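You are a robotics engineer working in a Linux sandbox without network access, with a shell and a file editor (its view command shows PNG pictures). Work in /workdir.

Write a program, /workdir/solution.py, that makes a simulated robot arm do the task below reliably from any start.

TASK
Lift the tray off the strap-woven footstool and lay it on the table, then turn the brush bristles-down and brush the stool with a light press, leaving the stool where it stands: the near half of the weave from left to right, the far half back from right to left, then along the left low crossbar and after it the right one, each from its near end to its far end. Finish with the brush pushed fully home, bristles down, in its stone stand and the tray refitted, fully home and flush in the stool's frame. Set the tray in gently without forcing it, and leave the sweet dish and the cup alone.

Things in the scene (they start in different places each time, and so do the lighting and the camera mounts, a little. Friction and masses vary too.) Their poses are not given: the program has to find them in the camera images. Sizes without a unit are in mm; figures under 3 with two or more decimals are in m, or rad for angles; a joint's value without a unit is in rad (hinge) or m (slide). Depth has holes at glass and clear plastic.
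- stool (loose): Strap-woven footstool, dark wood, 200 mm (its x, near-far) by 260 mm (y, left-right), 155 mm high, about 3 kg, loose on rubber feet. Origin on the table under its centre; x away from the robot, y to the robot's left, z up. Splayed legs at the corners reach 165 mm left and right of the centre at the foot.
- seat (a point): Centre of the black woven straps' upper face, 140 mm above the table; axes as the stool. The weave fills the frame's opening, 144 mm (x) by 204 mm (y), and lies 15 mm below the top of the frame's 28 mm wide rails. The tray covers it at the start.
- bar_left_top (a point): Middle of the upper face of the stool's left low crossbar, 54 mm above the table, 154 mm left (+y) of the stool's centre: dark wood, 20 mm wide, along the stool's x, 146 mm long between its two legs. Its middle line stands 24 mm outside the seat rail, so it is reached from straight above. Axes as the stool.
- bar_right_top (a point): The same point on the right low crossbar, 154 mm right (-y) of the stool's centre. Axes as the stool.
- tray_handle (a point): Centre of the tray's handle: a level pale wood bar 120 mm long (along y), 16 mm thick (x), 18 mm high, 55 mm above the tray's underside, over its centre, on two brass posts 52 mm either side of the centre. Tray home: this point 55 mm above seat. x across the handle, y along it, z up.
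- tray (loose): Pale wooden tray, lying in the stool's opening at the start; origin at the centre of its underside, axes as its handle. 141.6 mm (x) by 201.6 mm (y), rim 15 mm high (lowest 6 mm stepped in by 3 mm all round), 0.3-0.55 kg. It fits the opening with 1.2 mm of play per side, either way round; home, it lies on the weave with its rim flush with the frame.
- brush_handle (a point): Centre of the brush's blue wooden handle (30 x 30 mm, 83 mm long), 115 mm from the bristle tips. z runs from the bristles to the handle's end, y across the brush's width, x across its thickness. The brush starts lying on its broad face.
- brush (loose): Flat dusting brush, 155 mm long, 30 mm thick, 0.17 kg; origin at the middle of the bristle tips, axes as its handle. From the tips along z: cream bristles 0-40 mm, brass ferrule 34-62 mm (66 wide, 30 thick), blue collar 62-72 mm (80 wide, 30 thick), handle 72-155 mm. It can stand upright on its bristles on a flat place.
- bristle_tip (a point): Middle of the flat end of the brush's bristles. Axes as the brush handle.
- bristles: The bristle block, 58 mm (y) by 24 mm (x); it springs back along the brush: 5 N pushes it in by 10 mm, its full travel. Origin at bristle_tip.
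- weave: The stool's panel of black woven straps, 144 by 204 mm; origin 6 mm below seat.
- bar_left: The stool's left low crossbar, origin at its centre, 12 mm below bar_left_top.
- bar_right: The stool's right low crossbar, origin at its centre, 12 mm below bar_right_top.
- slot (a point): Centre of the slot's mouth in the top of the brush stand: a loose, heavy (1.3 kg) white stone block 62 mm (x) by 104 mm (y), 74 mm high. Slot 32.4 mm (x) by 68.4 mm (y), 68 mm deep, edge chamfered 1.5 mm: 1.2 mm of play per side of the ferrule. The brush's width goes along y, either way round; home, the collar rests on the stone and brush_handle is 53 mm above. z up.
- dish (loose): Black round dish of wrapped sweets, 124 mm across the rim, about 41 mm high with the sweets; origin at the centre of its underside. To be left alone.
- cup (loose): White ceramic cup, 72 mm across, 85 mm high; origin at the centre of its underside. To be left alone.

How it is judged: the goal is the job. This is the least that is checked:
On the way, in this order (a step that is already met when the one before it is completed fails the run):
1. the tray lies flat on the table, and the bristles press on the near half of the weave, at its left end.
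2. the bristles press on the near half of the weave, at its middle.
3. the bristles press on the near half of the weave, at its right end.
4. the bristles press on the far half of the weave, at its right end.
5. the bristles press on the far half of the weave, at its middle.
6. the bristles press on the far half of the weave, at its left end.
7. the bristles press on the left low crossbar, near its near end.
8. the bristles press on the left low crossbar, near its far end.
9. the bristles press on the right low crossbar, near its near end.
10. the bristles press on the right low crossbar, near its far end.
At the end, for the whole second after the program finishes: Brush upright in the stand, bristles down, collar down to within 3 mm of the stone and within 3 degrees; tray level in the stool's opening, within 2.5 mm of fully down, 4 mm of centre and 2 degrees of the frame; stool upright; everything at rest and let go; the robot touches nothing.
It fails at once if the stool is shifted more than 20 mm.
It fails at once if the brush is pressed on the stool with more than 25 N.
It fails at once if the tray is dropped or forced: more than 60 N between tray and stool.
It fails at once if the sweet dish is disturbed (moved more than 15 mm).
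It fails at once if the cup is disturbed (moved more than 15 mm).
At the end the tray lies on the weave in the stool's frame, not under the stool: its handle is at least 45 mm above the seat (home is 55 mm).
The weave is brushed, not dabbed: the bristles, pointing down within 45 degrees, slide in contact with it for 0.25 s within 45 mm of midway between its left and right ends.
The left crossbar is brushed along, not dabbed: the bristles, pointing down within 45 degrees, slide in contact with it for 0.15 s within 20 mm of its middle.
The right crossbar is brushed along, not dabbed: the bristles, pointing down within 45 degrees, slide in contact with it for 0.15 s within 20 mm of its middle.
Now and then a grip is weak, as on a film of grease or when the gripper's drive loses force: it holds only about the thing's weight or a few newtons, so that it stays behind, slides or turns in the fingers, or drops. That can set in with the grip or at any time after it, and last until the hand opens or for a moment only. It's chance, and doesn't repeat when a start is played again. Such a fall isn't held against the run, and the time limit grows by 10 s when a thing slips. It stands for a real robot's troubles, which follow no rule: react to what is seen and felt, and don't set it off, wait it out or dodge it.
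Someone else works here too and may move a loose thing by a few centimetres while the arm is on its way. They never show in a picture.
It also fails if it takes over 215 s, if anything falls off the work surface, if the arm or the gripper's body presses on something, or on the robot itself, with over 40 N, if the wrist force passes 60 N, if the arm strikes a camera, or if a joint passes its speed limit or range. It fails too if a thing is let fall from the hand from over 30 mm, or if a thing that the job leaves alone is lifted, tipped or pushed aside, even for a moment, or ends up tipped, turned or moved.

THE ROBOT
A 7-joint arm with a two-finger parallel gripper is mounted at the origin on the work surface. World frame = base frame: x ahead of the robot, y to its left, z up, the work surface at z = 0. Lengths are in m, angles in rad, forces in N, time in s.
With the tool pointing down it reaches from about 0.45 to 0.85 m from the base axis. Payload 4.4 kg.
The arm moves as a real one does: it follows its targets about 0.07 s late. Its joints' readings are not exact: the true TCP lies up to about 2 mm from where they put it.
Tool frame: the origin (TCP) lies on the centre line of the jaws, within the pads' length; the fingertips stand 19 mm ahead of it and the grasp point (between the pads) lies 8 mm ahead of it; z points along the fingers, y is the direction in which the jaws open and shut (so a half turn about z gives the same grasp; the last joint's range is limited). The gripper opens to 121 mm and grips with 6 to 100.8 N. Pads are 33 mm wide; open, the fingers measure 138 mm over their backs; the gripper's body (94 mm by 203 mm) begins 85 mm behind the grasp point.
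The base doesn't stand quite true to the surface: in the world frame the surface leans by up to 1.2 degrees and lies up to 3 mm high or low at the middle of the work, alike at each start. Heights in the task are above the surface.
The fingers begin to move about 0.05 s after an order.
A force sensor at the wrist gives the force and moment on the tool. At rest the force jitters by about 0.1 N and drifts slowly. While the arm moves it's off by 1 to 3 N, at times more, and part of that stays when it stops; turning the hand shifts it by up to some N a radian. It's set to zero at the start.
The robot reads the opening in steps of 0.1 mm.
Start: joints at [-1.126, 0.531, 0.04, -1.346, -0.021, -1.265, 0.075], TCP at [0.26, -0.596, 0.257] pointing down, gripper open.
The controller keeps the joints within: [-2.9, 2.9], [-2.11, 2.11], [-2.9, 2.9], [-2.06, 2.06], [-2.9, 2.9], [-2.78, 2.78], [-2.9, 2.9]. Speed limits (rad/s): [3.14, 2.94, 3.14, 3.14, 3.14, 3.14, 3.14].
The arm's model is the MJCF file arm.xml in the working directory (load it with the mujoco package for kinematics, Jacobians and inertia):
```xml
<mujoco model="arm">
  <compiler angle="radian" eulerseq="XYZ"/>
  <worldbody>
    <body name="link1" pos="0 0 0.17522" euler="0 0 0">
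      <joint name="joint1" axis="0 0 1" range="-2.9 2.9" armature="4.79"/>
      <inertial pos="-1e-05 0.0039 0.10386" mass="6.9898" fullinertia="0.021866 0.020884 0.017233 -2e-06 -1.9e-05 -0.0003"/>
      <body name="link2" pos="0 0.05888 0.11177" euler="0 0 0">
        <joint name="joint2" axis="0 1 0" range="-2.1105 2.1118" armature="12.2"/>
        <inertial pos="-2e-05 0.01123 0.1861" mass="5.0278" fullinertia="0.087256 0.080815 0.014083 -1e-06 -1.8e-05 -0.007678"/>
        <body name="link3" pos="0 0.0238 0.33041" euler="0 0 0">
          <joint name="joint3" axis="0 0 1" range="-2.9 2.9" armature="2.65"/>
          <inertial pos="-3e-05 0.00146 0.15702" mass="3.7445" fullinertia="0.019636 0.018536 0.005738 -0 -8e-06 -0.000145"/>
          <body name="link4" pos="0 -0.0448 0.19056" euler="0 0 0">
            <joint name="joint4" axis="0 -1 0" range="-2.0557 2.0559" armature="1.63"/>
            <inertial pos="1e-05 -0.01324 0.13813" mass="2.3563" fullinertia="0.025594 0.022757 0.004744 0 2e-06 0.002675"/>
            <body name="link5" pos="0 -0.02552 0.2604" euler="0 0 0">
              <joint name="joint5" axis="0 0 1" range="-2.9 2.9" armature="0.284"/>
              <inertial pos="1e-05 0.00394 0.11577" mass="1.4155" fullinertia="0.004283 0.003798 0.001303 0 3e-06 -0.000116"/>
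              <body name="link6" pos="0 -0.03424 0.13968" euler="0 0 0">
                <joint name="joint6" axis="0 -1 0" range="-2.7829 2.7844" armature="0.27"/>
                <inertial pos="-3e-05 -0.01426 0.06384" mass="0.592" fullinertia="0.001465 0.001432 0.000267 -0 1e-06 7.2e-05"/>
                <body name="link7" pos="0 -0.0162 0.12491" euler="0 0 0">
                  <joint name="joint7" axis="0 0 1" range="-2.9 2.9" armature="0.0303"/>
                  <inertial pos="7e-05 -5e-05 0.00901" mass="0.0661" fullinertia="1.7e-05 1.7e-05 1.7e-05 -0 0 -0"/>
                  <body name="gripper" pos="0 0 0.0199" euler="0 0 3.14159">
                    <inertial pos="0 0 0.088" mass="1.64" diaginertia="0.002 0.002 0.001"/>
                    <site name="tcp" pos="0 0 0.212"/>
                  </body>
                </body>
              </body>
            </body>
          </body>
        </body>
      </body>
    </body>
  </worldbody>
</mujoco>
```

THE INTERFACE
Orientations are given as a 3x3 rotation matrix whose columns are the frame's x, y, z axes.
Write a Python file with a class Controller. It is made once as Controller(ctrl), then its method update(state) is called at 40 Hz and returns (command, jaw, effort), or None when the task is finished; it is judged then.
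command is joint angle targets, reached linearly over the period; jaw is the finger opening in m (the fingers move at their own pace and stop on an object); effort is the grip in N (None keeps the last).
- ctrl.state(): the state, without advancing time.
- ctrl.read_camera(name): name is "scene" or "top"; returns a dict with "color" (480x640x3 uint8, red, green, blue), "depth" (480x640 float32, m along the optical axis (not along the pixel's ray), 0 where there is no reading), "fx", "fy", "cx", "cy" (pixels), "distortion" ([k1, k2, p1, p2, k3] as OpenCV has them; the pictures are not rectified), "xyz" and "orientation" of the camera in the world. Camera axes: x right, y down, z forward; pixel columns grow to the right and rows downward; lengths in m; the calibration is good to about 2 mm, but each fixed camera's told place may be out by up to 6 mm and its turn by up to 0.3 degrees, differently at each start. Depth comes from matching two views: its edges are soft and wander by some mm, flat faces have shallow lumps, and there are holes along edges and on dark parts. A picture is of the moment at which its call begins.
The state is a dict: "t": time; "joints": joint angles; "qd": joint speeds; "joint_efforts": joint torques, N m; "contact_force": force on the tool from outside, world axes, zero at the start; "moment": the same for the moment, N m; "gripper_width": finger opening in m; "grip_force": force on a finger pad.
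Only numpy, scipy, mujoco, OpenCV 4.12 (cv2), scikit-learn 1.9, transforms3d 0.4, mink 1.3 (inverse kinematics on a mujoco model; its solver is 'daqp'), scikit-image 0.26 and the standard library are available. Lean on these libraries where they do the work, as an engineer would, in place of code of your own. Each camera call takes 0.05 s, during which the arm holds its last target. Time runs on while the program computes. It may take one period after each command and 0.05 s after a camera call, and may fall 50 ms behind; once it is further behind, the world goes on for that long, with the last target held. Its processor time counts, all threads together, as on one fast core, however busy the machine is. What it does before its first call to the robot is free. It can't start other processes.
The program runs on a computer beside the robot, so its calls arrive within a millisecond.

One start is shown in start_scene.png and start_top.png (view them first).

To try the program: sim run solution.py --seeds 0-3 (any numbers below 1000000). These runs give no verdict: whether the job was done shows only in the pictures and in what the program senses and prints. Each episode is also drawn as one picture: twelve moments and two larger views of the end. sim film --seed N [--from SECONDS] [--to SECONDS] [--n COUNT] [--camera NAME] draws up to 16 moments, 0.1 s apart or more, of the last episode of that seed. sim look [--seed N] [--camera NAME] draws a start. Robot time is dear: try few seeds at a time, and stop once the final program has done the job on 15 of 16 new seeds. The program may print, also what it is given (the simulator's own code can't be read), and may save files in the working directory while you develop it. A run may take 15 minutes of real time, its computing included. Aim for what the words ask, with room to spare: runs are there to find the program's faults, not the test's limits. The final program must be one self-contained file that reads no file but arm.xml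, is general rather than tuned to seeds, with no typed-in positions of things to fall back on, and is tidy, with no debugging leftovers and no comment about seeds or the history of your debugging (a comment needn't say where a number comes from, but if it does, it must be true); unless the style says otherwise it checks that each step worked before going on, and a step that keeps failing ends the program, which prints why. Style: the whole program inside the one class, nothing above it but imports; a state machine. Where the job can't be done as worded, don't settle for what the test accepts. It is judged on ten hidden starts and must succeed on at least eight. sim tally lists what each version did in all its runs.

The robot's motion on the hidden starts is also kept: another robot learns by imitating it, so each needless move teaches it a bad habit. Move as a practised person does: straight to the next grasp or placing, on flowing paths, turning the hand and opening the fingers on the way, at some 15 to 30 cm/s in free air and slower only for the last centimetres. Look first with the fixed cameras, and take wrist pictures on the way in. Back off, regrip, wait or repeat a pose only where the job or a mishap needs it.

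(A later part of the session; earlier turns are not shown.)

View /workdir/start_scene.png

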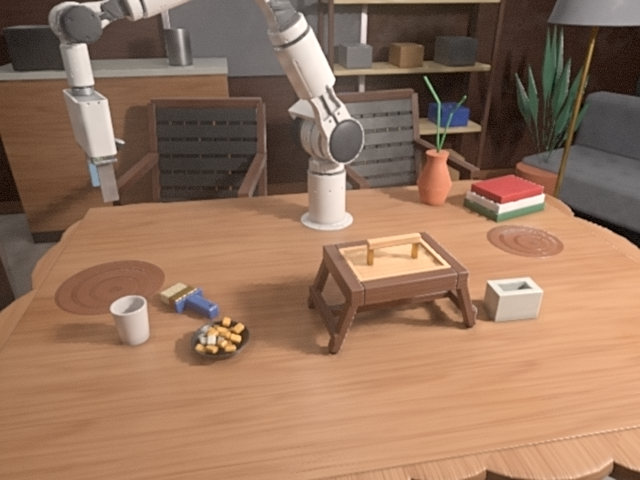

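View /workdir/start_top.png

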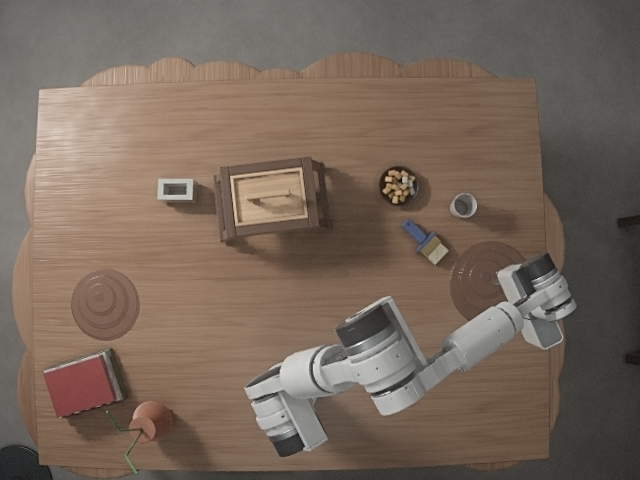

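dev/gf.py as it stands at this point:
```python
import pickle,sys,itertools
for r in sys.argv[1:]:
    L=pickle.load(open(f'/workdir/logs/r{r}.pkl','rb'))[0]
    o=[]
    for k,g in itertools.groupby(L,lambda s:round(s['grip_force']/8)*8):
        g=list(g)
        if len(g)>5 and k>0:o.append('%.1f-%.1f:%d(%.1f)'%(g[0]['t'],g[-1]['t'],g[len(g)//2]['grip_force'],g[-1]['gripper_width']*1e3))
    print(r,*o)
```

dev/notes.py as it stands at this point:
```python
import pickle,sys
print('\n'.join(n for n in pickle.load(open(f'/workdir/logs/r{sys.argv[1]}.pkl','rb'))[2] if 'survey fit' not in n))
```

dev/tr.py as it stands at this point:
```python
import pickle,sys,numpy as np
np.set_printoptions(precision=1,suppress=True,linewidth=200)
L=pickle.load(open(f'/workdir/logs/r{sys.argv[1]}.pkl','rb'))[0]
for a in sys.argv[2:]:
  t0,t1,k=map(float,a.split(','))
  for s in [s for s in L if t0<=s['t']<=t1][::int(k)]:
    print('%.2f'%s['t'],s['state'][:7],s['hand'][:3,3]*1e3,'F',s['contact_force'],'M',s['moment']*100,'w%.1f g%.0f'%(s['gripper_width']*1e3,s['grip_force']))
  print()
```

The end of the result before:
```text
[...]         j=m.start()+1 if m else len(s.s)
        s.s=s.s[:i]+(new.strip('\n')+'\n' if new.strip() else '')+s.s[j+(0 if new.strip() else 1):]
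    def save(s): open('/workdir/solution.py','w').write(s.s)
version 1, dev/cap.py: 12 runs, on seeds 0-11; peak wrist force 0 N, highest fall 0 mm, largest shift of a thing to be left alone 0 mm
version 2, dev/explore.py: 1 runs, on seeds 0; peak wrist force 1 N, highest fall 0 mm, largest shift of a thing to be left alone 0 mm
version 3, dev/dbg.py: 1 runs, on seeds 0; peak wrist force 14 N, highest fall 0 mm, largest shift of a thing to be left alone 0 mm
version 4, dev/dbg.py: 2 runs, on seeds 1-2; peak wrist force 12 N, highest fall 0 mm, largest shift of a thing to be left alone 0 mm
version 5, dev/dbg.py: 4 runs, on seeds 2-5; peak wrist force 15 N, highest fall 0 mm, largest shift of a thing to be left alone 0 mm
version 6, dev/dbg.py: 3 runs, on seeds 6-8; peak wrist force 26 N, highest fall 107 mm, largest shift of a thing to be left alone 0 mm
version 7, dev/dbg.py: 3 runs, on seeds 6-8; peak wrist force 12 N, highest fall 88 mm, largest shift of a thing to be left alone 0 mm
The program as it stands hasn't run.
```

```bash
cd /workdir/dev && python gf.py 0 1 2 3 4 5 6; python notes.py 6; cat out.txt; python tr.py 6 24.8,26.4,2 55.3,57,2; python tr.py 3 18.3,19.6,2
```

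```text
0 4.9-5.1:11(15.9) 9.4-13.0:69(15.7) 17.3-19.9:69(29.8) 21.4-45.6:69(29.8) 49.5-61.7:69(15.7)
1 5.5-8.9:69(15.7) 14.1-16.6:69(29.8) 18.3-46.1:69(29.8) 50.3-83.9:69(15.7)
2 5.3-8.6:69(15.7) 14.2-16.7:69(29.8) 18.5-40.6:70(29.8) 44.5-48.7:69(15.7)
3 5.3-8.6:69(15.7) 14.3-16.9:69(29.8) 18.7-18.8:69(29.8) 18.9-22.6:27(29.9) 22.6-31.4:69(29.8) 32.5-36.8:69(29.8) 41.8-61.5:69(29.8) 65.9-70.2:70(15.7)
4 5.4-8.7:69(15.7) 13.5-13.7:69(29.8) 13.8-16.1:70(29.8) 17.8-34.7:69(29.8) 35.7-47.7:69(29.8) 48.8-53.6:69(29.8)
5 5.5-8.8:69(15.7) 13.7-16.3:69(29.8) 18.0-39.6:69(29.8) 43.8-48.0:70(15.7)
6 5.5-8.8:84(15.7) 13.5-14.8:84(29.6) 20.5-23.4:84(29.6) 25.3-25.5:84(29.8) 25.6-26.0:35(29.9) 30.1-52.4:84(29.8) 56.3-56.4:85(29.8) 62.2-66.4:85(15.7)
0.00 ===== survey
0.58 ===== take_tray
3.56 take_tray fit hand d=[-4.9 -3.4  4.8] a=0.0 q=0.83
3.66 take_tray fit stool d=[ 0.5 -1.5 -0. ] a=0.1 q=0.79
3.68 take_tray fit stool d=[-0.5  0.4 -0. ] a=0.0 q=0.83
3.68 take_tray fit tray d=[0.1 1.  0.3] a=0.1 q=0.86
5.43 take_tray CLOSED w=15.7 shift [-2.   0.1  0. ]
5.98 ===== lay_tray
7.81 lay_tray fit hand d=[ 1.1  1.2 -1.5] a=0.0 q=0.81
7.88 lay_tray fit tray d=[-0.  -0.4  1.2] a=0.0 q=0.85
7.88 lay_tray fit tray d=[-0.  -0.4  1.2] a=0.1 q=0.85
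7.93 lay_tray fit tray d=[ 0.5 -0.1  0.4] a=0.0 q=0.84
      grip [ 0.  -0.  56.9] tilt 180.0
8.76 lay_tray LOWER True off floor [ 0.3 -0.2 -0.5]
      twists [-0.03]
9.38 ===== take_brush
11.96 take_brush fit hand d=[-0.9 -2.  -0.8] a=0.0 q=0.71
12.06 take_brush fit brush d=[-0.7 -1.1 -0. ] a=0.6 q=0.74
12.08 take_brush fit brush d=[ 0.6 -0.6 -0. ] a=1.0 q=0.79
12.11 take_brush fit tray d=[-0.4 -0.8  0. ] a=0.5 q=0.67
12.13 take_brush fit tray d=[1.9 0.4 0. ] a=0.4 q=0.87
13.51 take_brush CLOSED w=29.6 shift [0. 0. 0.]
13.81 ===== stand_brush
15.08 ===== recover
16.31 recover fit hand d=[ 1.5  0.8 -1.3] a=0.0 q=0.81
16.46 recover fit stool d=[ 1.3 -1.7 -0. ] a=0.1 q=0.80
16.48 recover fit stool d=[-0.7  0.5 -0. ] a=0.0 q=0.80
16.48 recover fit tray d=[-1.1  0.1 -1.7] a=0.3 q=0.90
16.48 recover fit tray d=[-1.1  0.1 -1.7] a=0.3 q=0.90
16.48 recover fit tray d=[-0.8  4.  -1.7] a=0.4 q=0.89
16.48 recover fit tray d=[ 0.7 -3.2  3.4] a=8.5 q=0.61
16.48 recover fit tray d=[-5.5 -1.7  0.8] a=6.8 q=0.55
16.48 recover fit tray d=[-5.3 12.1 -3.4] a=2.0 q=0.51
16.48 recover fit tray d=[ 0.1 -0.  -0.1] a=0.2 q=0.90
16.48 recover fit tray d=[ 1.  -0.3 -0. ] a=0.0 q=0.87
17.01 recover fit stand d=[-0.1 -0.2  0. ] a=0.5 q=0.89
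17.03 recover fit stand d=[0.2 0.1 0. ] a=0.3 q=0.95
17.03 recover fit brush d=[-4.7  0.7 10.7] a=12.8 q=0.56
17.03 recover fit brush d=[4.8 0.3 0.3] a=5.0 q=0.50
17.03 recover fit brush d=[-8.9  1.7  8.9] a=11.9 q=0.49
17.03 recover fit brush d=[-0.5  0.5  7.7] a=5.8 q=0.77
17.03 recover fit brush d=[ 2.5 -0.1  0.5] a=8.2 q=0.51
17.03 recover fit brush d=[1.5 2.4 8. ] a=4.5 q=0.54
17.03 recover fit brush d=[-1.   1.  -0.1] a=1.0 q=0.76
17.03 recover fit brush d=[-1.   0.5 -0. ] a=1.4 q=0.78
17.36 ===== take_brush
18.96 take_brush fit hand d=[ 0.2 -0.2  0.5] a=0.0 q=0.72
19.06 take_brush fit brush d=[-1.4 -0.1  0. ] a=2.2 q=0.70
19.08 take_brush fit brush d=[ 0.9 -1.1 -0. ] a=1.5 q=0.78
19.11 take_brush fit tray d=[-0.3 -0.9 -0. ] a=0.3 q=0.66
19.13 take_brush fit tray d=[ 1.7  0.6 -0. ] a=0.4 q=0.87
20.51 take_brush CLOSED w=29.6 shift [0. 0. 0.]
20.81 ===== stand_brush
22.58 stand_brush fit hand d=[ 1.6  0.7 -1.2] a=0.0 q=0.76
22.66 stand_brush fit brush d=[-0.6 -0.6 -2. ] a=0.0 q=0.76
22.66 stand_brush fit brush d=[-0.8 -0.8 -2.2] a=0.2 q=0.74
      grip [114.    0.   61.7] tilt 110.0
      twists [-0.03]
24.73 stand_brush fit hand d=[-0.3 -0.1  0.8] a=0.0 q=0.85
24.81 stand_brush fit brush d=[ 0.  -0.9 -0. ] a=3.1 q=0.73
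25.33 stand_brush CLOSED w=29.8 shift [0. 0. 0.]
25.91 stand_brush LOWER False off floor [0.1 0.  2.4]
      twists [-0.03]
26.08 ===== recover
27.06 recover fit hand d=[-0.2 -0.1 -1.3] a=0.0 q=0.83
27.21 recover fit stool d=[ 1.3 -1.7 -0. ] a=0.1 q=0.80
27.23 recover fit stool d=[-0.6  0.4 -0. ] a=0.0 q=0.81
27.23 recover fit tray d=[-1.1  0.3 -1.8] a=0.3 q=0.89
27.23 recover fit tray d=[-1.1  0.3 -1.8] a=0.3 q=0.90
27.23 recover fit tray d=[-0.9  4.3 -1.8] a=0.2 q=0.89
27.23 recover fit tray d=[7.6 2.4 5.3] a=7.3 q=0.66
27.23 recover fit tray d=[-4.4  4.   0.9] a=6.8 q=0.55
27.23 recover fit tray d=[-1.4 -3.7 -1.8] a=0.3 q=0.89
27.23 recover fit tray d=[ 0.1 -0.  -0. ] a=0.2 q=0.89
27.23 recover fit tray d=[ 1.  -0.3 -0. ] a=0.1 q=0.87
27.87 recover fit stand d=[0.1 0.4 0. ] a=0.3 q=0.93
27.89 recover fit stand d=[0.2 0.  0. ] a=0.0 q=0.93
27.89 recover fit brush d=[ 1.2 -0.6 -1.1] a=1.2 q=0.79
27.89 recover fit brush d=[-8.3  9.8 -4.2] a=9.8 q=0.52
27.89 recover fit brush d=[13.2  8.  -3.1] a=9.4 q=0.55
27.89 recover fit brush d=[13.2  8.  -3.1] a=9.4 q=0.55
27.89 recover fit brush d=[13.2  8.  -3.1] a=9.4 q=0.55
27.89 recover fit brush d=[13.2  8.  -3.1] a=9.4 q=0.55
27.89 recover fit brush d=[ 0.3 -0.2  0.1] a=0.3 q=0.80
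27.89 recover fit brush d=[ 0.6  0.3 -0. ] a=1.4 q=0.76
27.99 ===== take_brush
28.59 take_brush fit hand d=[ 0.2 -0.3 -0.2] a=0.0 q=0.83
28.69 take_brush fit brush d=[-0.  -0.3  0. ] a=0.2 q=0.68
28.72 take_brush fit brush d=[0.3 0.5 0. ] a=0.4 q=0.76
28.74 take_brush fit tray d=[-0.6 -0.3  0. ] a=0.5 q=0.69
28.77 take_brush fit tray d=[ 1.9  0.1 -0. ] a=0.4 q=0.87
30.14 take_brush CLOSED w=29.8 shift [0. 0. 0.]
30.44 ===== sweep
32.92 sweep fit hand d=[ 0.1  1.1 -0.7] a=0.0 q=0.78
32.99 sweep fit brush d=[-0.  -0.4 -1.9] a=0.0 q=0.65
32.99 sweep fit brush d=[ 0.   0.2 -1.9] a=0.6 q=0.67
      grip [  0.4   0.  128.9] tilt 180.0
33.07 sweep fit stool d=[ 1.3 -1.7 -0. ] a=0.2 q=0.77
33.09 sweep fit stool d=[-0.5  0.4 -0. ] a=0.0 q=0.79
38.99 sweep fit hand d=[ 0.1  1.5 -0.9] a=0.0 q=0.82
39.07 sweep fit brush d=[-0.  -0.4  0.3] a=0.0 q=0.72
39.07 sweep fit brush d=[0.  0.5 0.2] a=1.0 q=0.71
      grip [  0.6   0.  128.7] tilt 180.0
39.14 sweep fit stool d=[ 1.5 -1.7 -0. ] a=0.1 q=0.79
39.17 sweep fit stool d=[-0.6  0.5 -0. ] a=0.0 q=0.79
44.07 sweep fit hand d=[ 0.   0.3 -0.7] a=0.0 q=0.77
44.14 sweep fit brush d=[-0.  -0.2 -0.5] a=0.0 q=0.92
44.14 sweep fit brush d=[ 0.   0.8 -0.5] a=0.9 q=0.86
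      grip [  0.7   0.  128.9] tilt 180.0
44.22 sweep fit stool d=[ 1.4 -1.6 -0. ] a=0.1 q=0.80
44.24 sweep fit stool d=[-0.7  0.5 -0. ] a=0.0 q=0.80
47.39 ===== stow_brush
49.44 stow_brush fit hand d=[ 0.1 -0.4 -4.4] a=0.0 q=0.88
49.52 stow_brush fit brush d=[-2.6 -0.6  3.1] a=0.0 q=0.77
49.52 stow_brush fit brush d=[-2.  -0.5  3.3] a=0.5 q=0.76
      grip [  0.5   0.  128.7] tilt 180.0
49.59 stow_brush fit stand d=[ 0.1 -0.2  0. ] a=0.3 q=0.94
49.62 stow_brush fit stand d=[ 0.1 -0.   0. ] a=0.1 q=0.94
52.34 stow_brush LOWER False off floor [ 0.   0.  -4.3]
      twists [-0.03]
52.94 ===== take_brush
53.62 take_brush fit hand d=[ 0.3 -1.1  0.4] a=0.0 q=0.81
53.69 take_brush fit brush d=[-4.  -2.2 -3.2] a=2.2 q=0.94
53.69 take_brush fit brush d=[-4.  -2.2 -5.2] a=2.0 q=0.94
53.69 take_brush fit brush d=[ 5.5  6.4 -0.6] a=7.7 q=0.38
53.69 take_brush fit brush d=[ 3.7 11.4 -9.4] a=4.0 q=0.42
53.69 take_brush fit brush d=[ 4.9  6.6 -0.9] a=14.7 q=0.44
53.69 take_brush fit brush d=[-1.8  0.5  2. ] a=5.0 q=0.49
53.69 take_brush fit brush d=[ 0.2  0.3 -0.5] a=1.0 q=0.95
53.69 take_brush fit brush d=[0.1 2.1 0. ] a=13.3 q=0.67
55.99 take_brush CLOSED w=29.8 shift [-0.3  1.5  0. ]
56.34 take_brush LOWER False off floor [-0.4 -0.2  2.7]
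      twists [-0.03]
56.52 ===== recover
57.49 recover fit hand d=[ 0.1 -0.   0.2] a=0.0 q=0.80
57.64 recover fit stool d=[ 1.4 -1.7 -0. ] a=0.1 q=0.78
57.67 recover fit stool d=[-0.7  0.5 -0. ] a=0.0 q=0.79
57.67 recover fit tray d=[-1.2  0.3 -1.8] a=0.3 q=0.90
57.67 recover fit tray d=[-1.2  0.3 -1.8] a=0.3 q=0.90
57.67 recover fit tray d=[-1.   4.3 -1.7] a=0.3 q=0.88
57.67 recover fit tray d=[-0.3 12.4 -1.4] a=1.9 q=0.76
57.67 recover fit tray d=[-5.1  0.6 -1.9] a=0.3 q=0.90
57.67 recover fit tray d=[-1.4 -3.7 -1.8] a=0.3 q=0.89
57.67 recover fit tray d=[ 0.1 -0.1  0. ] a=0.2 q=0.89
57.67 recover fit tray d=[ 0.9 -0.2 -0. ] a=0.1 q=0.85
58.35 recover fit stand d=[-0.1  0.3  0. ] a=0.1 q=0.94
58.38 recover fit stand d=[-0.1  0.6  0. ] a=0.0 q=0.95
58.38 recover fit brush d=[ 2.1 -2.3  0.6] a=0.7 q=0.91
58.38 recover fit brush d=[-4.1  3.3  2.9] a=19.7 q=0.38
58.38 recover fit brush d=[6.9 4.8 1.5] a=18.1 q=0.34
58.38 recover fit brush d=[ -1.7   8.6 -11.3] a=2.5 q=0.48
58.38 recover fit brush d=[ 4.8  1.8 -6.5] a=7.2 q=0.42
58.38 recover fit brush d=[ 3.6  6.5 -9. ] a=4.6 q=0.40
58.38 recover fit brush d=[-0.3  0.5 -0.1] a=0.3 q=0.93
58.38 recover fit brush d=[2.2 1.4 0. ] a=8.5 q=0.68
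58.66 ===== take_tray
60.58 take_tray fit hand d=[0.7 2.  2.9] a=0.0 q=0.77
60.68 take_tray fit tray d=[-0.8 -1.  -0. ] a=0.6 q=0.65
60.71 take_tray fit tray d=[ 2.1  0.8 -0. ] a=0.5 q=0.87
60.73 take_tray fit stand d=[-0.4  0.6  0. ] a=0.1 q=0.93
60.76 take_tray fit stand d=[0.  0.4 0. ] a=0.2 q=0.95
60.76 take_tray fit brush d=[-0.3 -0.9 -1.5] a=1.4 q=0.95
62.16 take_tray CLOSED w=15.7 shift [0. 0. 0.]
62.71 ===== fit_tray
64.53 fit_tray fit hand d=[-0.  -0.2 -0.2] a=0.0 q=0.78
64.61 fit_tray fit tray d=[ 0.   0.7 -1.2] a=0.0 q=0.78
64.61 fit_tray fit tray d=[ 0.   0.7 -1.2] a=0.1 q=0.79
64.66 fit_tray fit tray d=[ 0.4 -0.1  0.1] a=0.1 q=0.78
      grip [ 0.7  0.  58.2] tilt 180.0
64.68 fit_tray fit stool d=[ 2.  -2.1 -0. ] a=0.3 q=0.74
64.71 fit_tray fit stool d=[-0.5  0.4 -0. ] a=0.0 q=0.79
66.38 fit_tray LOWER True off floor [ 0.1 -0.   0.3]
      twists [-0.03 -0.07]
66.66 ===== finish
67.56 finish fit hand d=[-0.  -0.1 -0.3] a=0.0 q=0.79
67.66 finish fit stool d=[ 0.6 -1.6 -0. ] a=0.1 q=0.80
67.68 finish fit stool d=[-0.6  0.5 -0. ] a=0.0 q=0.84
67.68 finish fit tray d=[0.1 1.  0.3] a=0.2 q=0.89
67.68 finish fit tray d=[-0.3  0.  -0. ] a=0.3 q=0.89
67.73 finish fit stand d=[-0.1  0.4  0. ] a=0.4 q=0.94
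67.76 finish fit stand d=[-0.1  0.4  0. ] a=0.0 q=0.94
67.76 finish fit brush d=[-0.1 -0.8 -1.5] a=1.5 q=0.95
seed 6: ran (69.2 s, 2.9 s of it while the program computed)
  peaks (forces smoothed over 0.04 s; joint_speed as a share of its limit): {'wrist_N': 11.93, 'joint_speed': 0.52}
  printed:
    /workdir/logs/r13922556.pkl
    [['stand_brush', 0, 0.9, 'drop']]
    14.8 s, stand_brush: the grip on the brush has gone weak
    injected drop 14.9583
    15.1 s, stand_brush: the brush slipped out of the fingers
    25.5 s, stand_brush: the grip on the brush has gone weak
    26.1 s, stand_brush: set it back to grip it again
    56.1 s, take_brush: the grip on the brush has gone weak
    56.5 s, take_brush: set it back to grip it again
    67.8 s, finish: the job is done
seed 7: stopped at 104.34 s: the program stopped with an error, or used up its computing time (104.34 s, 9.82 s of it while the program computed)
  peaks (forces smoothed over 0.04 s; joint_speed as a share of its limit): {'wrist_N': 9.83, 'joint_speed': 0.48}
  printed:
    Traceback (most recent call last):
      File "/workdir/dev/dbg.py", line 1309, in update
        r=super().update(st)
      File "/workdir/dev/dbg.py", line 1299, in update
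        if r is None: s.dump()
                      ~~~~~~^^
      File "/workdir/dev/dbg.py", line 1302, in dump
        def dump(s): pickle.dump((s.log, s.frames, s.notes), open(s.path, 'wb'))
                     ~~~~~~~~~~~^^^^^^^^^^^^^^^^^^^^^^^^^^^^^^^^^^^^^^^^^^^^^^^^
    OSError: [Errno 27] File too large
    /workdir/logs/r23295740.pkl
    [['lay_tray', 0, 0.2, 'drop'], ['fit_tray', 3, 0.5, 'drop']]
    6.5 s, lay_tray: the grip on the tray has gone weak
    injected drop 6.6167
    6.7 s, lay_tray: the tray slipped out of the fingers
    34.3 s, sweep: the brush has moved in the fingers
    34.4 s, sweep: the brush needs a fresh grip
    38.6 s, stand_brush: the grip on the brush has gone weak
    38.9 s, stand_brush: set it back to grip it again
    47.8 s, sweep: the grip on the brush has gone weak
    73.5 s, fit_tray: the grip on the tray has gone weak
    injected drop 73.6667
    73.8 s, fit_tray: the tray slipped out of the fingers
    80.1 s, recover: the brush is not to be seen
    84.0 s, take_tray: the tray's handle cannot be reached
    87.7 s, recover: the brush is not to be seen
    90.9 s, recover: the brush is not to be seen
    97.2 s, take_brush: the brush is not to be seen
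    104.3 s, recover: the brush is not to be seen
    104.3 s, recover: giving up after 4 tries
seed 8: stopped at 78.61 s: the program stopped with an error, or used up its computing time (78.61 s, 10.46 s of it while the program computed)
  peaks (forces smoothed over 0.04 s; joint_speed as a share of its limit): {'wrist_N': 6.06, 'joint_speed': 0.53}; upsets: ['brush was moved 16 mm at 18.3 s']
  printed:
    Traceback (most recent call last):
      File "/workdir/dev/dbg.py", line 1309, in update
        r=super().update(st)
      File "/workdir/dev/dbg.py", line 1299, in update
        if r is None: s.dump()
                      ~~~~~~^^
      File "/workdir/dev/dbg.py", line 1302, in dump
        def dump(s): pickle.dump((s.log, s.frames, s.notes), open(s.path, 'wb'))
                     ~~~~~~~~~~~^^^^^^^^^^^^^^^^^^^^^^^^^^^^^^^^^^^^^^^^^^^^^^^^
    OSError: [Errno 27] File too large
    /workdir/logs/r9123008.pkl
    [['lay_tray', 0, 0.2, 'drop'], ['fit_tray', 3, 0.5, 'drop']]
    6.3 s, lay_tray: the grip on the tray has gone weak
    injected drop 6.5
    6.6 s, lay_tray: the tray slipped out of the fingers
    53.3 s, fit_tray: the grip on the tray has gone weak
    injected drop 53.4167
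    53.5 s, fit_tray: the tray slipped out of the fingers
    60.5 s, take_tray: the tray's handle cannot be reached
    64.3 s, recover: the brush is not to be seen
    68.5 s, take_tray: the tray's handle cannot be reached
    70.6 s, take_tray: the tray's handle cannot be reached
    74.5 s, recover: the brush is not to be seen
    78.6 s, take_tray: the tray's handle cannot be reached
    78.6 s, take_tray: giving up after 4 tries
seed 6 drawn, picture: /workdir/pics/film_26_6.png
seed 7 drawn, picture: /workdir/pics/film_26_7.png
seed 8 drawn, picture: /workdir/pics/film_26_8.png
3 run
24.81 stand_b [ 459.4 -351.3  124.8] F [1.  0.4 0.3] M [ 13.4 -13.5  -0.3] w50.1 g0
24.86 stand_b [ 458.7 -352.3  124.7] F [ 0.7 -0.3  0. ] M [ 2.9 -4.6 -1.3] w50.1 g0
24.91 stand_b [ 457.4 -354.1  124.7] F [ 1.3 -1.2  0.1] M [-4.   1.2 -2.1] w47.0 g0
24.96 stand_b [ 456.6 -355.6  124.5] F [ 0.9 -1.3  0.2] M [-3.8  0.8 -2. ] w44.0 g0
25.01 stand_b [ 456.2 -356.6  124.3] F [ 0.  -1.4 -0.1] M [-5.2 -1.1 -1.1] w41.6 g0
25.06 stand_b [ 456.  -357.2  124. ] F [ 0.6 -0.9  0.1] M [-4.5 -1.5 -1.5] w39.5 g0
25.11 stand_b [ 455.8 -357.4  123.8] F [ 0.7 -0.8  0.4] M [-1.8 -0.8 -1.5] w37.5 g0
25.16 stand_b [ 455.8 -357.4  123.8] F [ 0.6 -0.8  0.2] M [-1.5 -1.  -1.4] w35.4 g0
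25.21 stand_b [ 455.8 -357.3  123.8] F [ 0.7 -0.8  0.4] M [ 2.1  1.2 -1. ] w33.4 g0
25.26 stand_b [ 455.9 -357.1  123.8] F [ 0.3 -0.8  0.5] M [ 2.9  3.5 -1.4] w31.4 g0
25.31 stand_b [ 456.  -357.   123.8] F [ 0.4 -1.1  0.8] M [-1.6  8.3 -1.2] w29.8 g59
25.36 stand_b [ 456.1 -356.9  123.8] F [ 0.1 -0.9  0.6] M [-3.7  9.2 -1.2] w29.8 g85
25.41 stand_b [ 456.2 -356.8  123.8] F [ 0.4 -1.1  0.3] M [-7.   6.8 -2.2] w29.8 g85
25.46 stand_b [ 456.4 -356.8  124.1] F [ 0.2 -0.7  0. ] M [ 4.8 11.8 -2.6] w29.8 g85
25.51 stand_b [ 456.5 -356.6  125.1] F [ 1.5 -1.8 -1.3] M [-11.1  -6.1  -1.2] w29.9 g47
25.56 stand_b [ 456.  -356.1  127.3] F [ 0.8 -1.3 -1.9] M [ 2.7  2.9 -2.1] w29.9 g36
25.61 stand_b [ 456.1 -356.   129.8] F [-0.1 -1.  -0.8] M [ 2.2  3.4 -2.3] w29.9 g35
25.66 stand_b [ 456.6 -356.3  130.9] F [ 0.4 -1.3 -1.1] M [-2.9 -0.5 -1.3] w29.9 g35
25.71 stand_b [ 457.  -356.5  130.6] F [ 0.3 -1.2 -1.6] M [-3.4 -1.  -1. ] w29.9 g35
25.76 stand_b [ 457.1 -356.6  129.6] F [ 0.8 -1.2 -1.4] M [-3.9 -3.7 -1.7] w29.9 g35
25.81 stand_b [ 457.  -356.5  128.4] F [ 1.  -0.7 -1.4] M [-2.2 -1.8 -2.3] w29.9 g35
25.86 stand_b [ 456.8 -356.4  127.2] F [ 1.  -1.  -1.8] M [-0.9 -1.3 -2.3] w29.9 g35
25.91 stand_b [ 456.8 -356.3  126.1] F [ 1.  -1.4 -1.1] M [-1.8 -3.7 -2.2] w29.9 g35
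25.96 stand_b [ 456.8 -356.4  125.1] F [ 0.8 -1.4 -0.4] M [ 2.9 -3.4 -1.1] w29.9 g35
26.01 stand_b [ 456.7 -356.4  124.4] F [ 0.3 -1.4 -0. ] M [-3.3 -0.7 -0.8] w33.4 g0
26.06 stand_b [ 456.7 -356.4  123.9] F [ 0.4 -1.   0. ] M [-2.7 -0.7 -1.4] w40.0 g0
26.11 recover [ 456.6 -356.4  123.7] F [ 0.3 -1.4 -0.2] M [-2.4 -1.1 -0.8] w47.8 g0
26.16 recover [ 456.6 -356.4  123.5] F [ 0.4 -1.4 -0.2] M [-2.7 -0.4 -0.1] w55.1 g0
26.21 recover [ 456.6 -356.4  123.4] F [ 0.5 -0.8 -0.5] M [-1.2  1.1 -1.4] w58.2 g0
26.26 recover [ 456.7 -356.4  124. ] F [ 1.6 -2.1 -0.6] M [-6.2 -6.5 -1. ] w59.4 g0
26.31 recover [ 456.  -355.9  125.6] F [-0.2 -1.  -1.7] M [-0.7  0.2 -0.7] w59.8 g0
26.36 recover [ 455.6 -355.6  129. ] F [ 0.3 -0.7 -3.4] M [-0.1  0.  -1.5] w59.9 g0

55.32 take_br [ 596.9 -340.1  134.7] F [-1.3 -0.6 -0.2] M [-0.4 -3.7 -4.2] w47.0 g0
55.37 take_br [ 597.  -340.1  134.7] F [-1.3 -0.6  0. ] M [-0.7 -3.8 -3.1] w44.0 g0
55.42 take_br [ 597.  -340.1  134.7] F [-1.3 -0.7 -0.1] M [-0.8 -4.3 -3.7] w41.6 g0
55.47 take_br [ 597.  -340.1  134.7] F [-1.4 -0.7 -0.1] M [-1.1 -4.1 -3.8] w39.5 g0
55.52 take_br [ 597.  -340.1  134.7] F [-1.3 -0.5 -0.2] M [-0.6 -4.3 -2.7] w37.5 g0
55.57 take_br [ 597.  -340.1  134.8] F [-1.4 -0.6 -0.1] M [ 0.  -4.6 -2.3] w35.4 g0
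55.62 take_br [ 597.  -340.1  134.9] F [-1.4 -0.1 -0.1] M [12.9 -3.1 -2.6] w33.4 g0
55.67 take_br [ 597. -340.  135.] F [-1.   2.4  2.6] M [76.6  3.3 -2.6] w31.4 g2
55.72 take_br [ 597.  -340.2  135.2] F [-1.9  0.2 -0.7] M [ 8.2  1.7 -3.6] w31.2 g0
55.77 take_br [ 596.9 -340.1  135.2] F [-1.1 -0.7  0.2] M [-3.2 -4.2 -3. ] w32.0 g0
55.82 take_br [ 596.6 -339.9  135.3] F [-1.7 -0.4  0.1] M [-0.6 -1.3 -4.9] w32.3 g0
55.87 take_br [ 596.4 -339.7  135.4] F [-1.7 -0.2  0.2] M [ 0.7 -1.2 -4.8] w32.4 g0
55.92 take_br [ 596.4 -339.6  135.5] F [-1.5 -0.6  0.3] M [-0.8 -2.2 -3.8] w31.3 g0
55.97 take_br [ 596.5 -339.6  135.5] F [-1.8 -0.2  3.3] M [-17.1  13.3  -5.6] w29.9 g34
56.02 take_br [ 596.5 -339.6  135.6] F [-1.6 -0.5  1.2] M [-17.6  -1.   -4.8] w29.8 g85
56.07 take_br [ 596.6 -339.6  135.6] F [-1.9 -0.6  0.9] M [-20.2  -0.3  -4.9] w29.8 g85
56.12 take_br [ 596.6 -339.5  135.7] F [-0.8 -1.2  0.2] M [-16.4 -13.8  -3.2] w29.8 g64
56.17 take_br [ 596.3 -339.2  136.3] F [-2.1 -0.3 -0.7] M [-1.1 -2.4 -5.5] w29.9 g14
56.22 take_br [ 596.1 -339.   137.5] F [-1.8 -0.5 -0.3] M [-6.  -0.  -5.4] w30.0 g10
56.27 take_br [ 596.3 -339.   138.1] F [-1.5 -0.7 -0.2] M [-5.1 -3.7 -4.6] w29.8 g85
56.32 take_br [ 596.3 -338.9  138.1] F [-1.8 -0.5 -1.1] M [ 0.8 -0.6 -3.9] w29.8 g85
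56.37 take_br [ 596.6 -339.   137.9] F [-2.   0.1  1.3] M [-1.4  3.2 -6. ] w29.8 g85
56.42 take_br [ 597.1 -339.1  137.6] F [-1.8  0.7  0.4] M [16.2  1.7 -6.4] w30.9 g0
56.47 take_br [ 597.2 -339.2  136.9] F [-1.6 -0.4  0.6] M [-1.8 -4.4 -5.1] w36.4 g0
56.52 recover [ 597.1 -339.1  136.3] F [-1.7 -0.1  0.3] M [ 0.2 -2.  -4.9] w43.7 g0
56.57 recover [ 596.9 -339.   135.9] F [-1.6 -0.2  0.4] M [ 0.5 -1.5 -5.3] w51.6 g0
56.62 recover [ 596.9 -339.   135.8] F [-1.7 -0.1  0.2] M [-0.3 -2.4 -5.8] w57.1 g0
56.67 recover [ 596.8 -339.   135.8] F [-1.4 -0.2  0.1] M [-2.2 -4.1 -4.8] w58.9 g0
56.72 recover [ 596.4 -338.8  136.3] F [-1.2 -0.2 -0.6] M [-0.1 -2.8 -5.7] w59.6 g0
56.77 recover [ 595.8 -338.5  138.4] F [-1.6 -0.6 -1.2] M [ 0.8 -2.4 -3.9] w59.9 g0
56.82 recover [ 595.7 -338.5  142.6] F [-1.7 -0.3 -1.9] M [-0.5 -1.4 -5.6] w59.9 g0
56.87 recover [ 595.8 -338.6  148.7] F [-0.1  0.2  0.3] M [ 0.3 -3.2 -5.6] w59.9 g0
56.92 recover [ 596.2 -338.8  156. ] F [-1.6 -0.3  0.5] M [-1.3 -3.  -4.3] w59.9 g0
56.97 recover [ 596.6 -339.   163.8] F [-0.9 -1.1  0.3] M [-1.2 -2.3 -5.1] w60.1 g0

18.30 stand_b [ 456.7 -389.5  126.6] F [-0.4  0.2  0.1] M [ 0.3  0.7 -1.3] w44.0 g0
18.35 stand_b [ 456.2 -390.1  126.5] F [-0.4 -0.1 -0.1] M [ 0.7 -1.5 -0. ] w41.6 g0
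18.40 stand_b [ 455.9 -390.4  126.5] F [-0.7 -0.6 -0.2] M [ 2.  -1.  -0.4] w39.5 g0
18.45 stand_b [ 455.8 -390.6  126.5] F [-0.4 -0.4 -0.4] M [ 1.8 -1.6 -0.9] w37.5 g0
18.50 stand_b [ 455.8 -390.6  126.5] F [-0.3 -0.5 -0.3] M [ 2.9 -2.  -0.2] w35.4 g0
18.55 stand_b [ 455.8 -390.6  126.4] F [-0.1 -0.4 -0.5] M [ 2.6 -1.5 -0.8] w33.4 g0
18.60 stand_b [ 455.8 -390.4  126.4] F [-0.4 -0.  -0.4] M [8.5 3.8 0.1] w31.4 g0
18.65 stand_b [ 455.9 -390.2  126.3] F [-0.3 -0.4 -0.2] M [-4.2 -1.8 -0.5] w29.8 g59
18.70 stand_b [ 456.  -390.2  126.3] F [-1.  -0.2 -0.6] M [-2.4  7.9 -0.4] w29.8 g70
18.75 stand_b [ 456.1 -390.2  126.4] F [-1.  -0.3 -0.9] M [-0.6  9.7 -0.1] w29.8 g70
18.80 stand_b [ 456.4 -390.2  126.9] F [-0.6 -0.3 -1.5] M [3.6 5.4 0.5] w29.8 g70
18.85 stand_b [ 456.2 -389.8  128.3] F [-0.6 -0.8 -2.5] M [-3.2 -9.3  0.8] w29.9 g43
18.90 sweep [ 455.7 -389.1  131.1] F [-0.4  0.2 -3.4] M [6.8 1.1 0.1] w29.9 g29
18.95 sweep [ 455.6 -388.9  135.4] F [-0.3  0.7 -1.9] M [ 6.9  1.  -0.1] w29.9 g28
19.00 sweep [ 456.  -389.2  140.3] F [-1.1 -0.1 -1.4] M [ 3.8 -0.1 -0.5] w29.9 g27
19.05 sweep [ 456.6 -389.6  144.4] F [-0.5 -0.1 -0.9] M [ 0.9 -3.1 -0.2] w29.9 g27
19.10 sweep [ 456.9 -389.7  147.1] F [-0.8 -0.9 -1.6] M [-3.6 -4.4  0.4] w29.9 g27
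19.15 sweep [ 456.9 -388.8  148.9] F [-0.1 -0.5 -2.9] M [-2.6 -3.8 -0.6] w29.9 g27
19.20 sweep [ 456.7 -387.1  151. ] F [ 0.  -2.  -3.4] M [-11.6  -4.3   0.4] w29.9 g27
19.25 sweep [ 456.3 -383.7  154.5] F [-0.7 -2.8 -2.5] M [-13.7  -0.2  -0.1] w29.9 g27
19.30 sweep [ 456.1 -378.5  160.1] F [ 0.3 -1.6 -4. ] M [-10.6   1.3   0.3] w29.9 g27
19.35 sweep [ 456.3 -371.5  167.8] F [-2. -3. -3.] M [-6.3  1.9 -1.4] w29.9 g27
19.40 sweep [ 457.1 -363.4  177.2] F [ 0.4 -2.9 -3.3] M [-3.3 -0.1 -0.9] w29.9 g27
19.45 sweep [ 458.  -354.7  187.4] F [-1.9 -0.4 -2.5] M [ 0.5 -1.4  0.9] w29.9 g27
19.50 sweep [ 458.9 -345.6  197.8] F [ 0.9 -1.8 -3.5] M [ 1.9 -2.  -0.4] w29.9 g27
19.55 sweep [ 459.8 -336.3  207.8] F [ 2.7  0.4 -2. ] M [ 3.  -1.9 -0.3] w29.9 g27
19.60 sweep [ 460.4 -326.9  217.5] F [-0.1 -0.8 -0.9] M [ 3.3 -0.6  0.6] w29.9 g27
```

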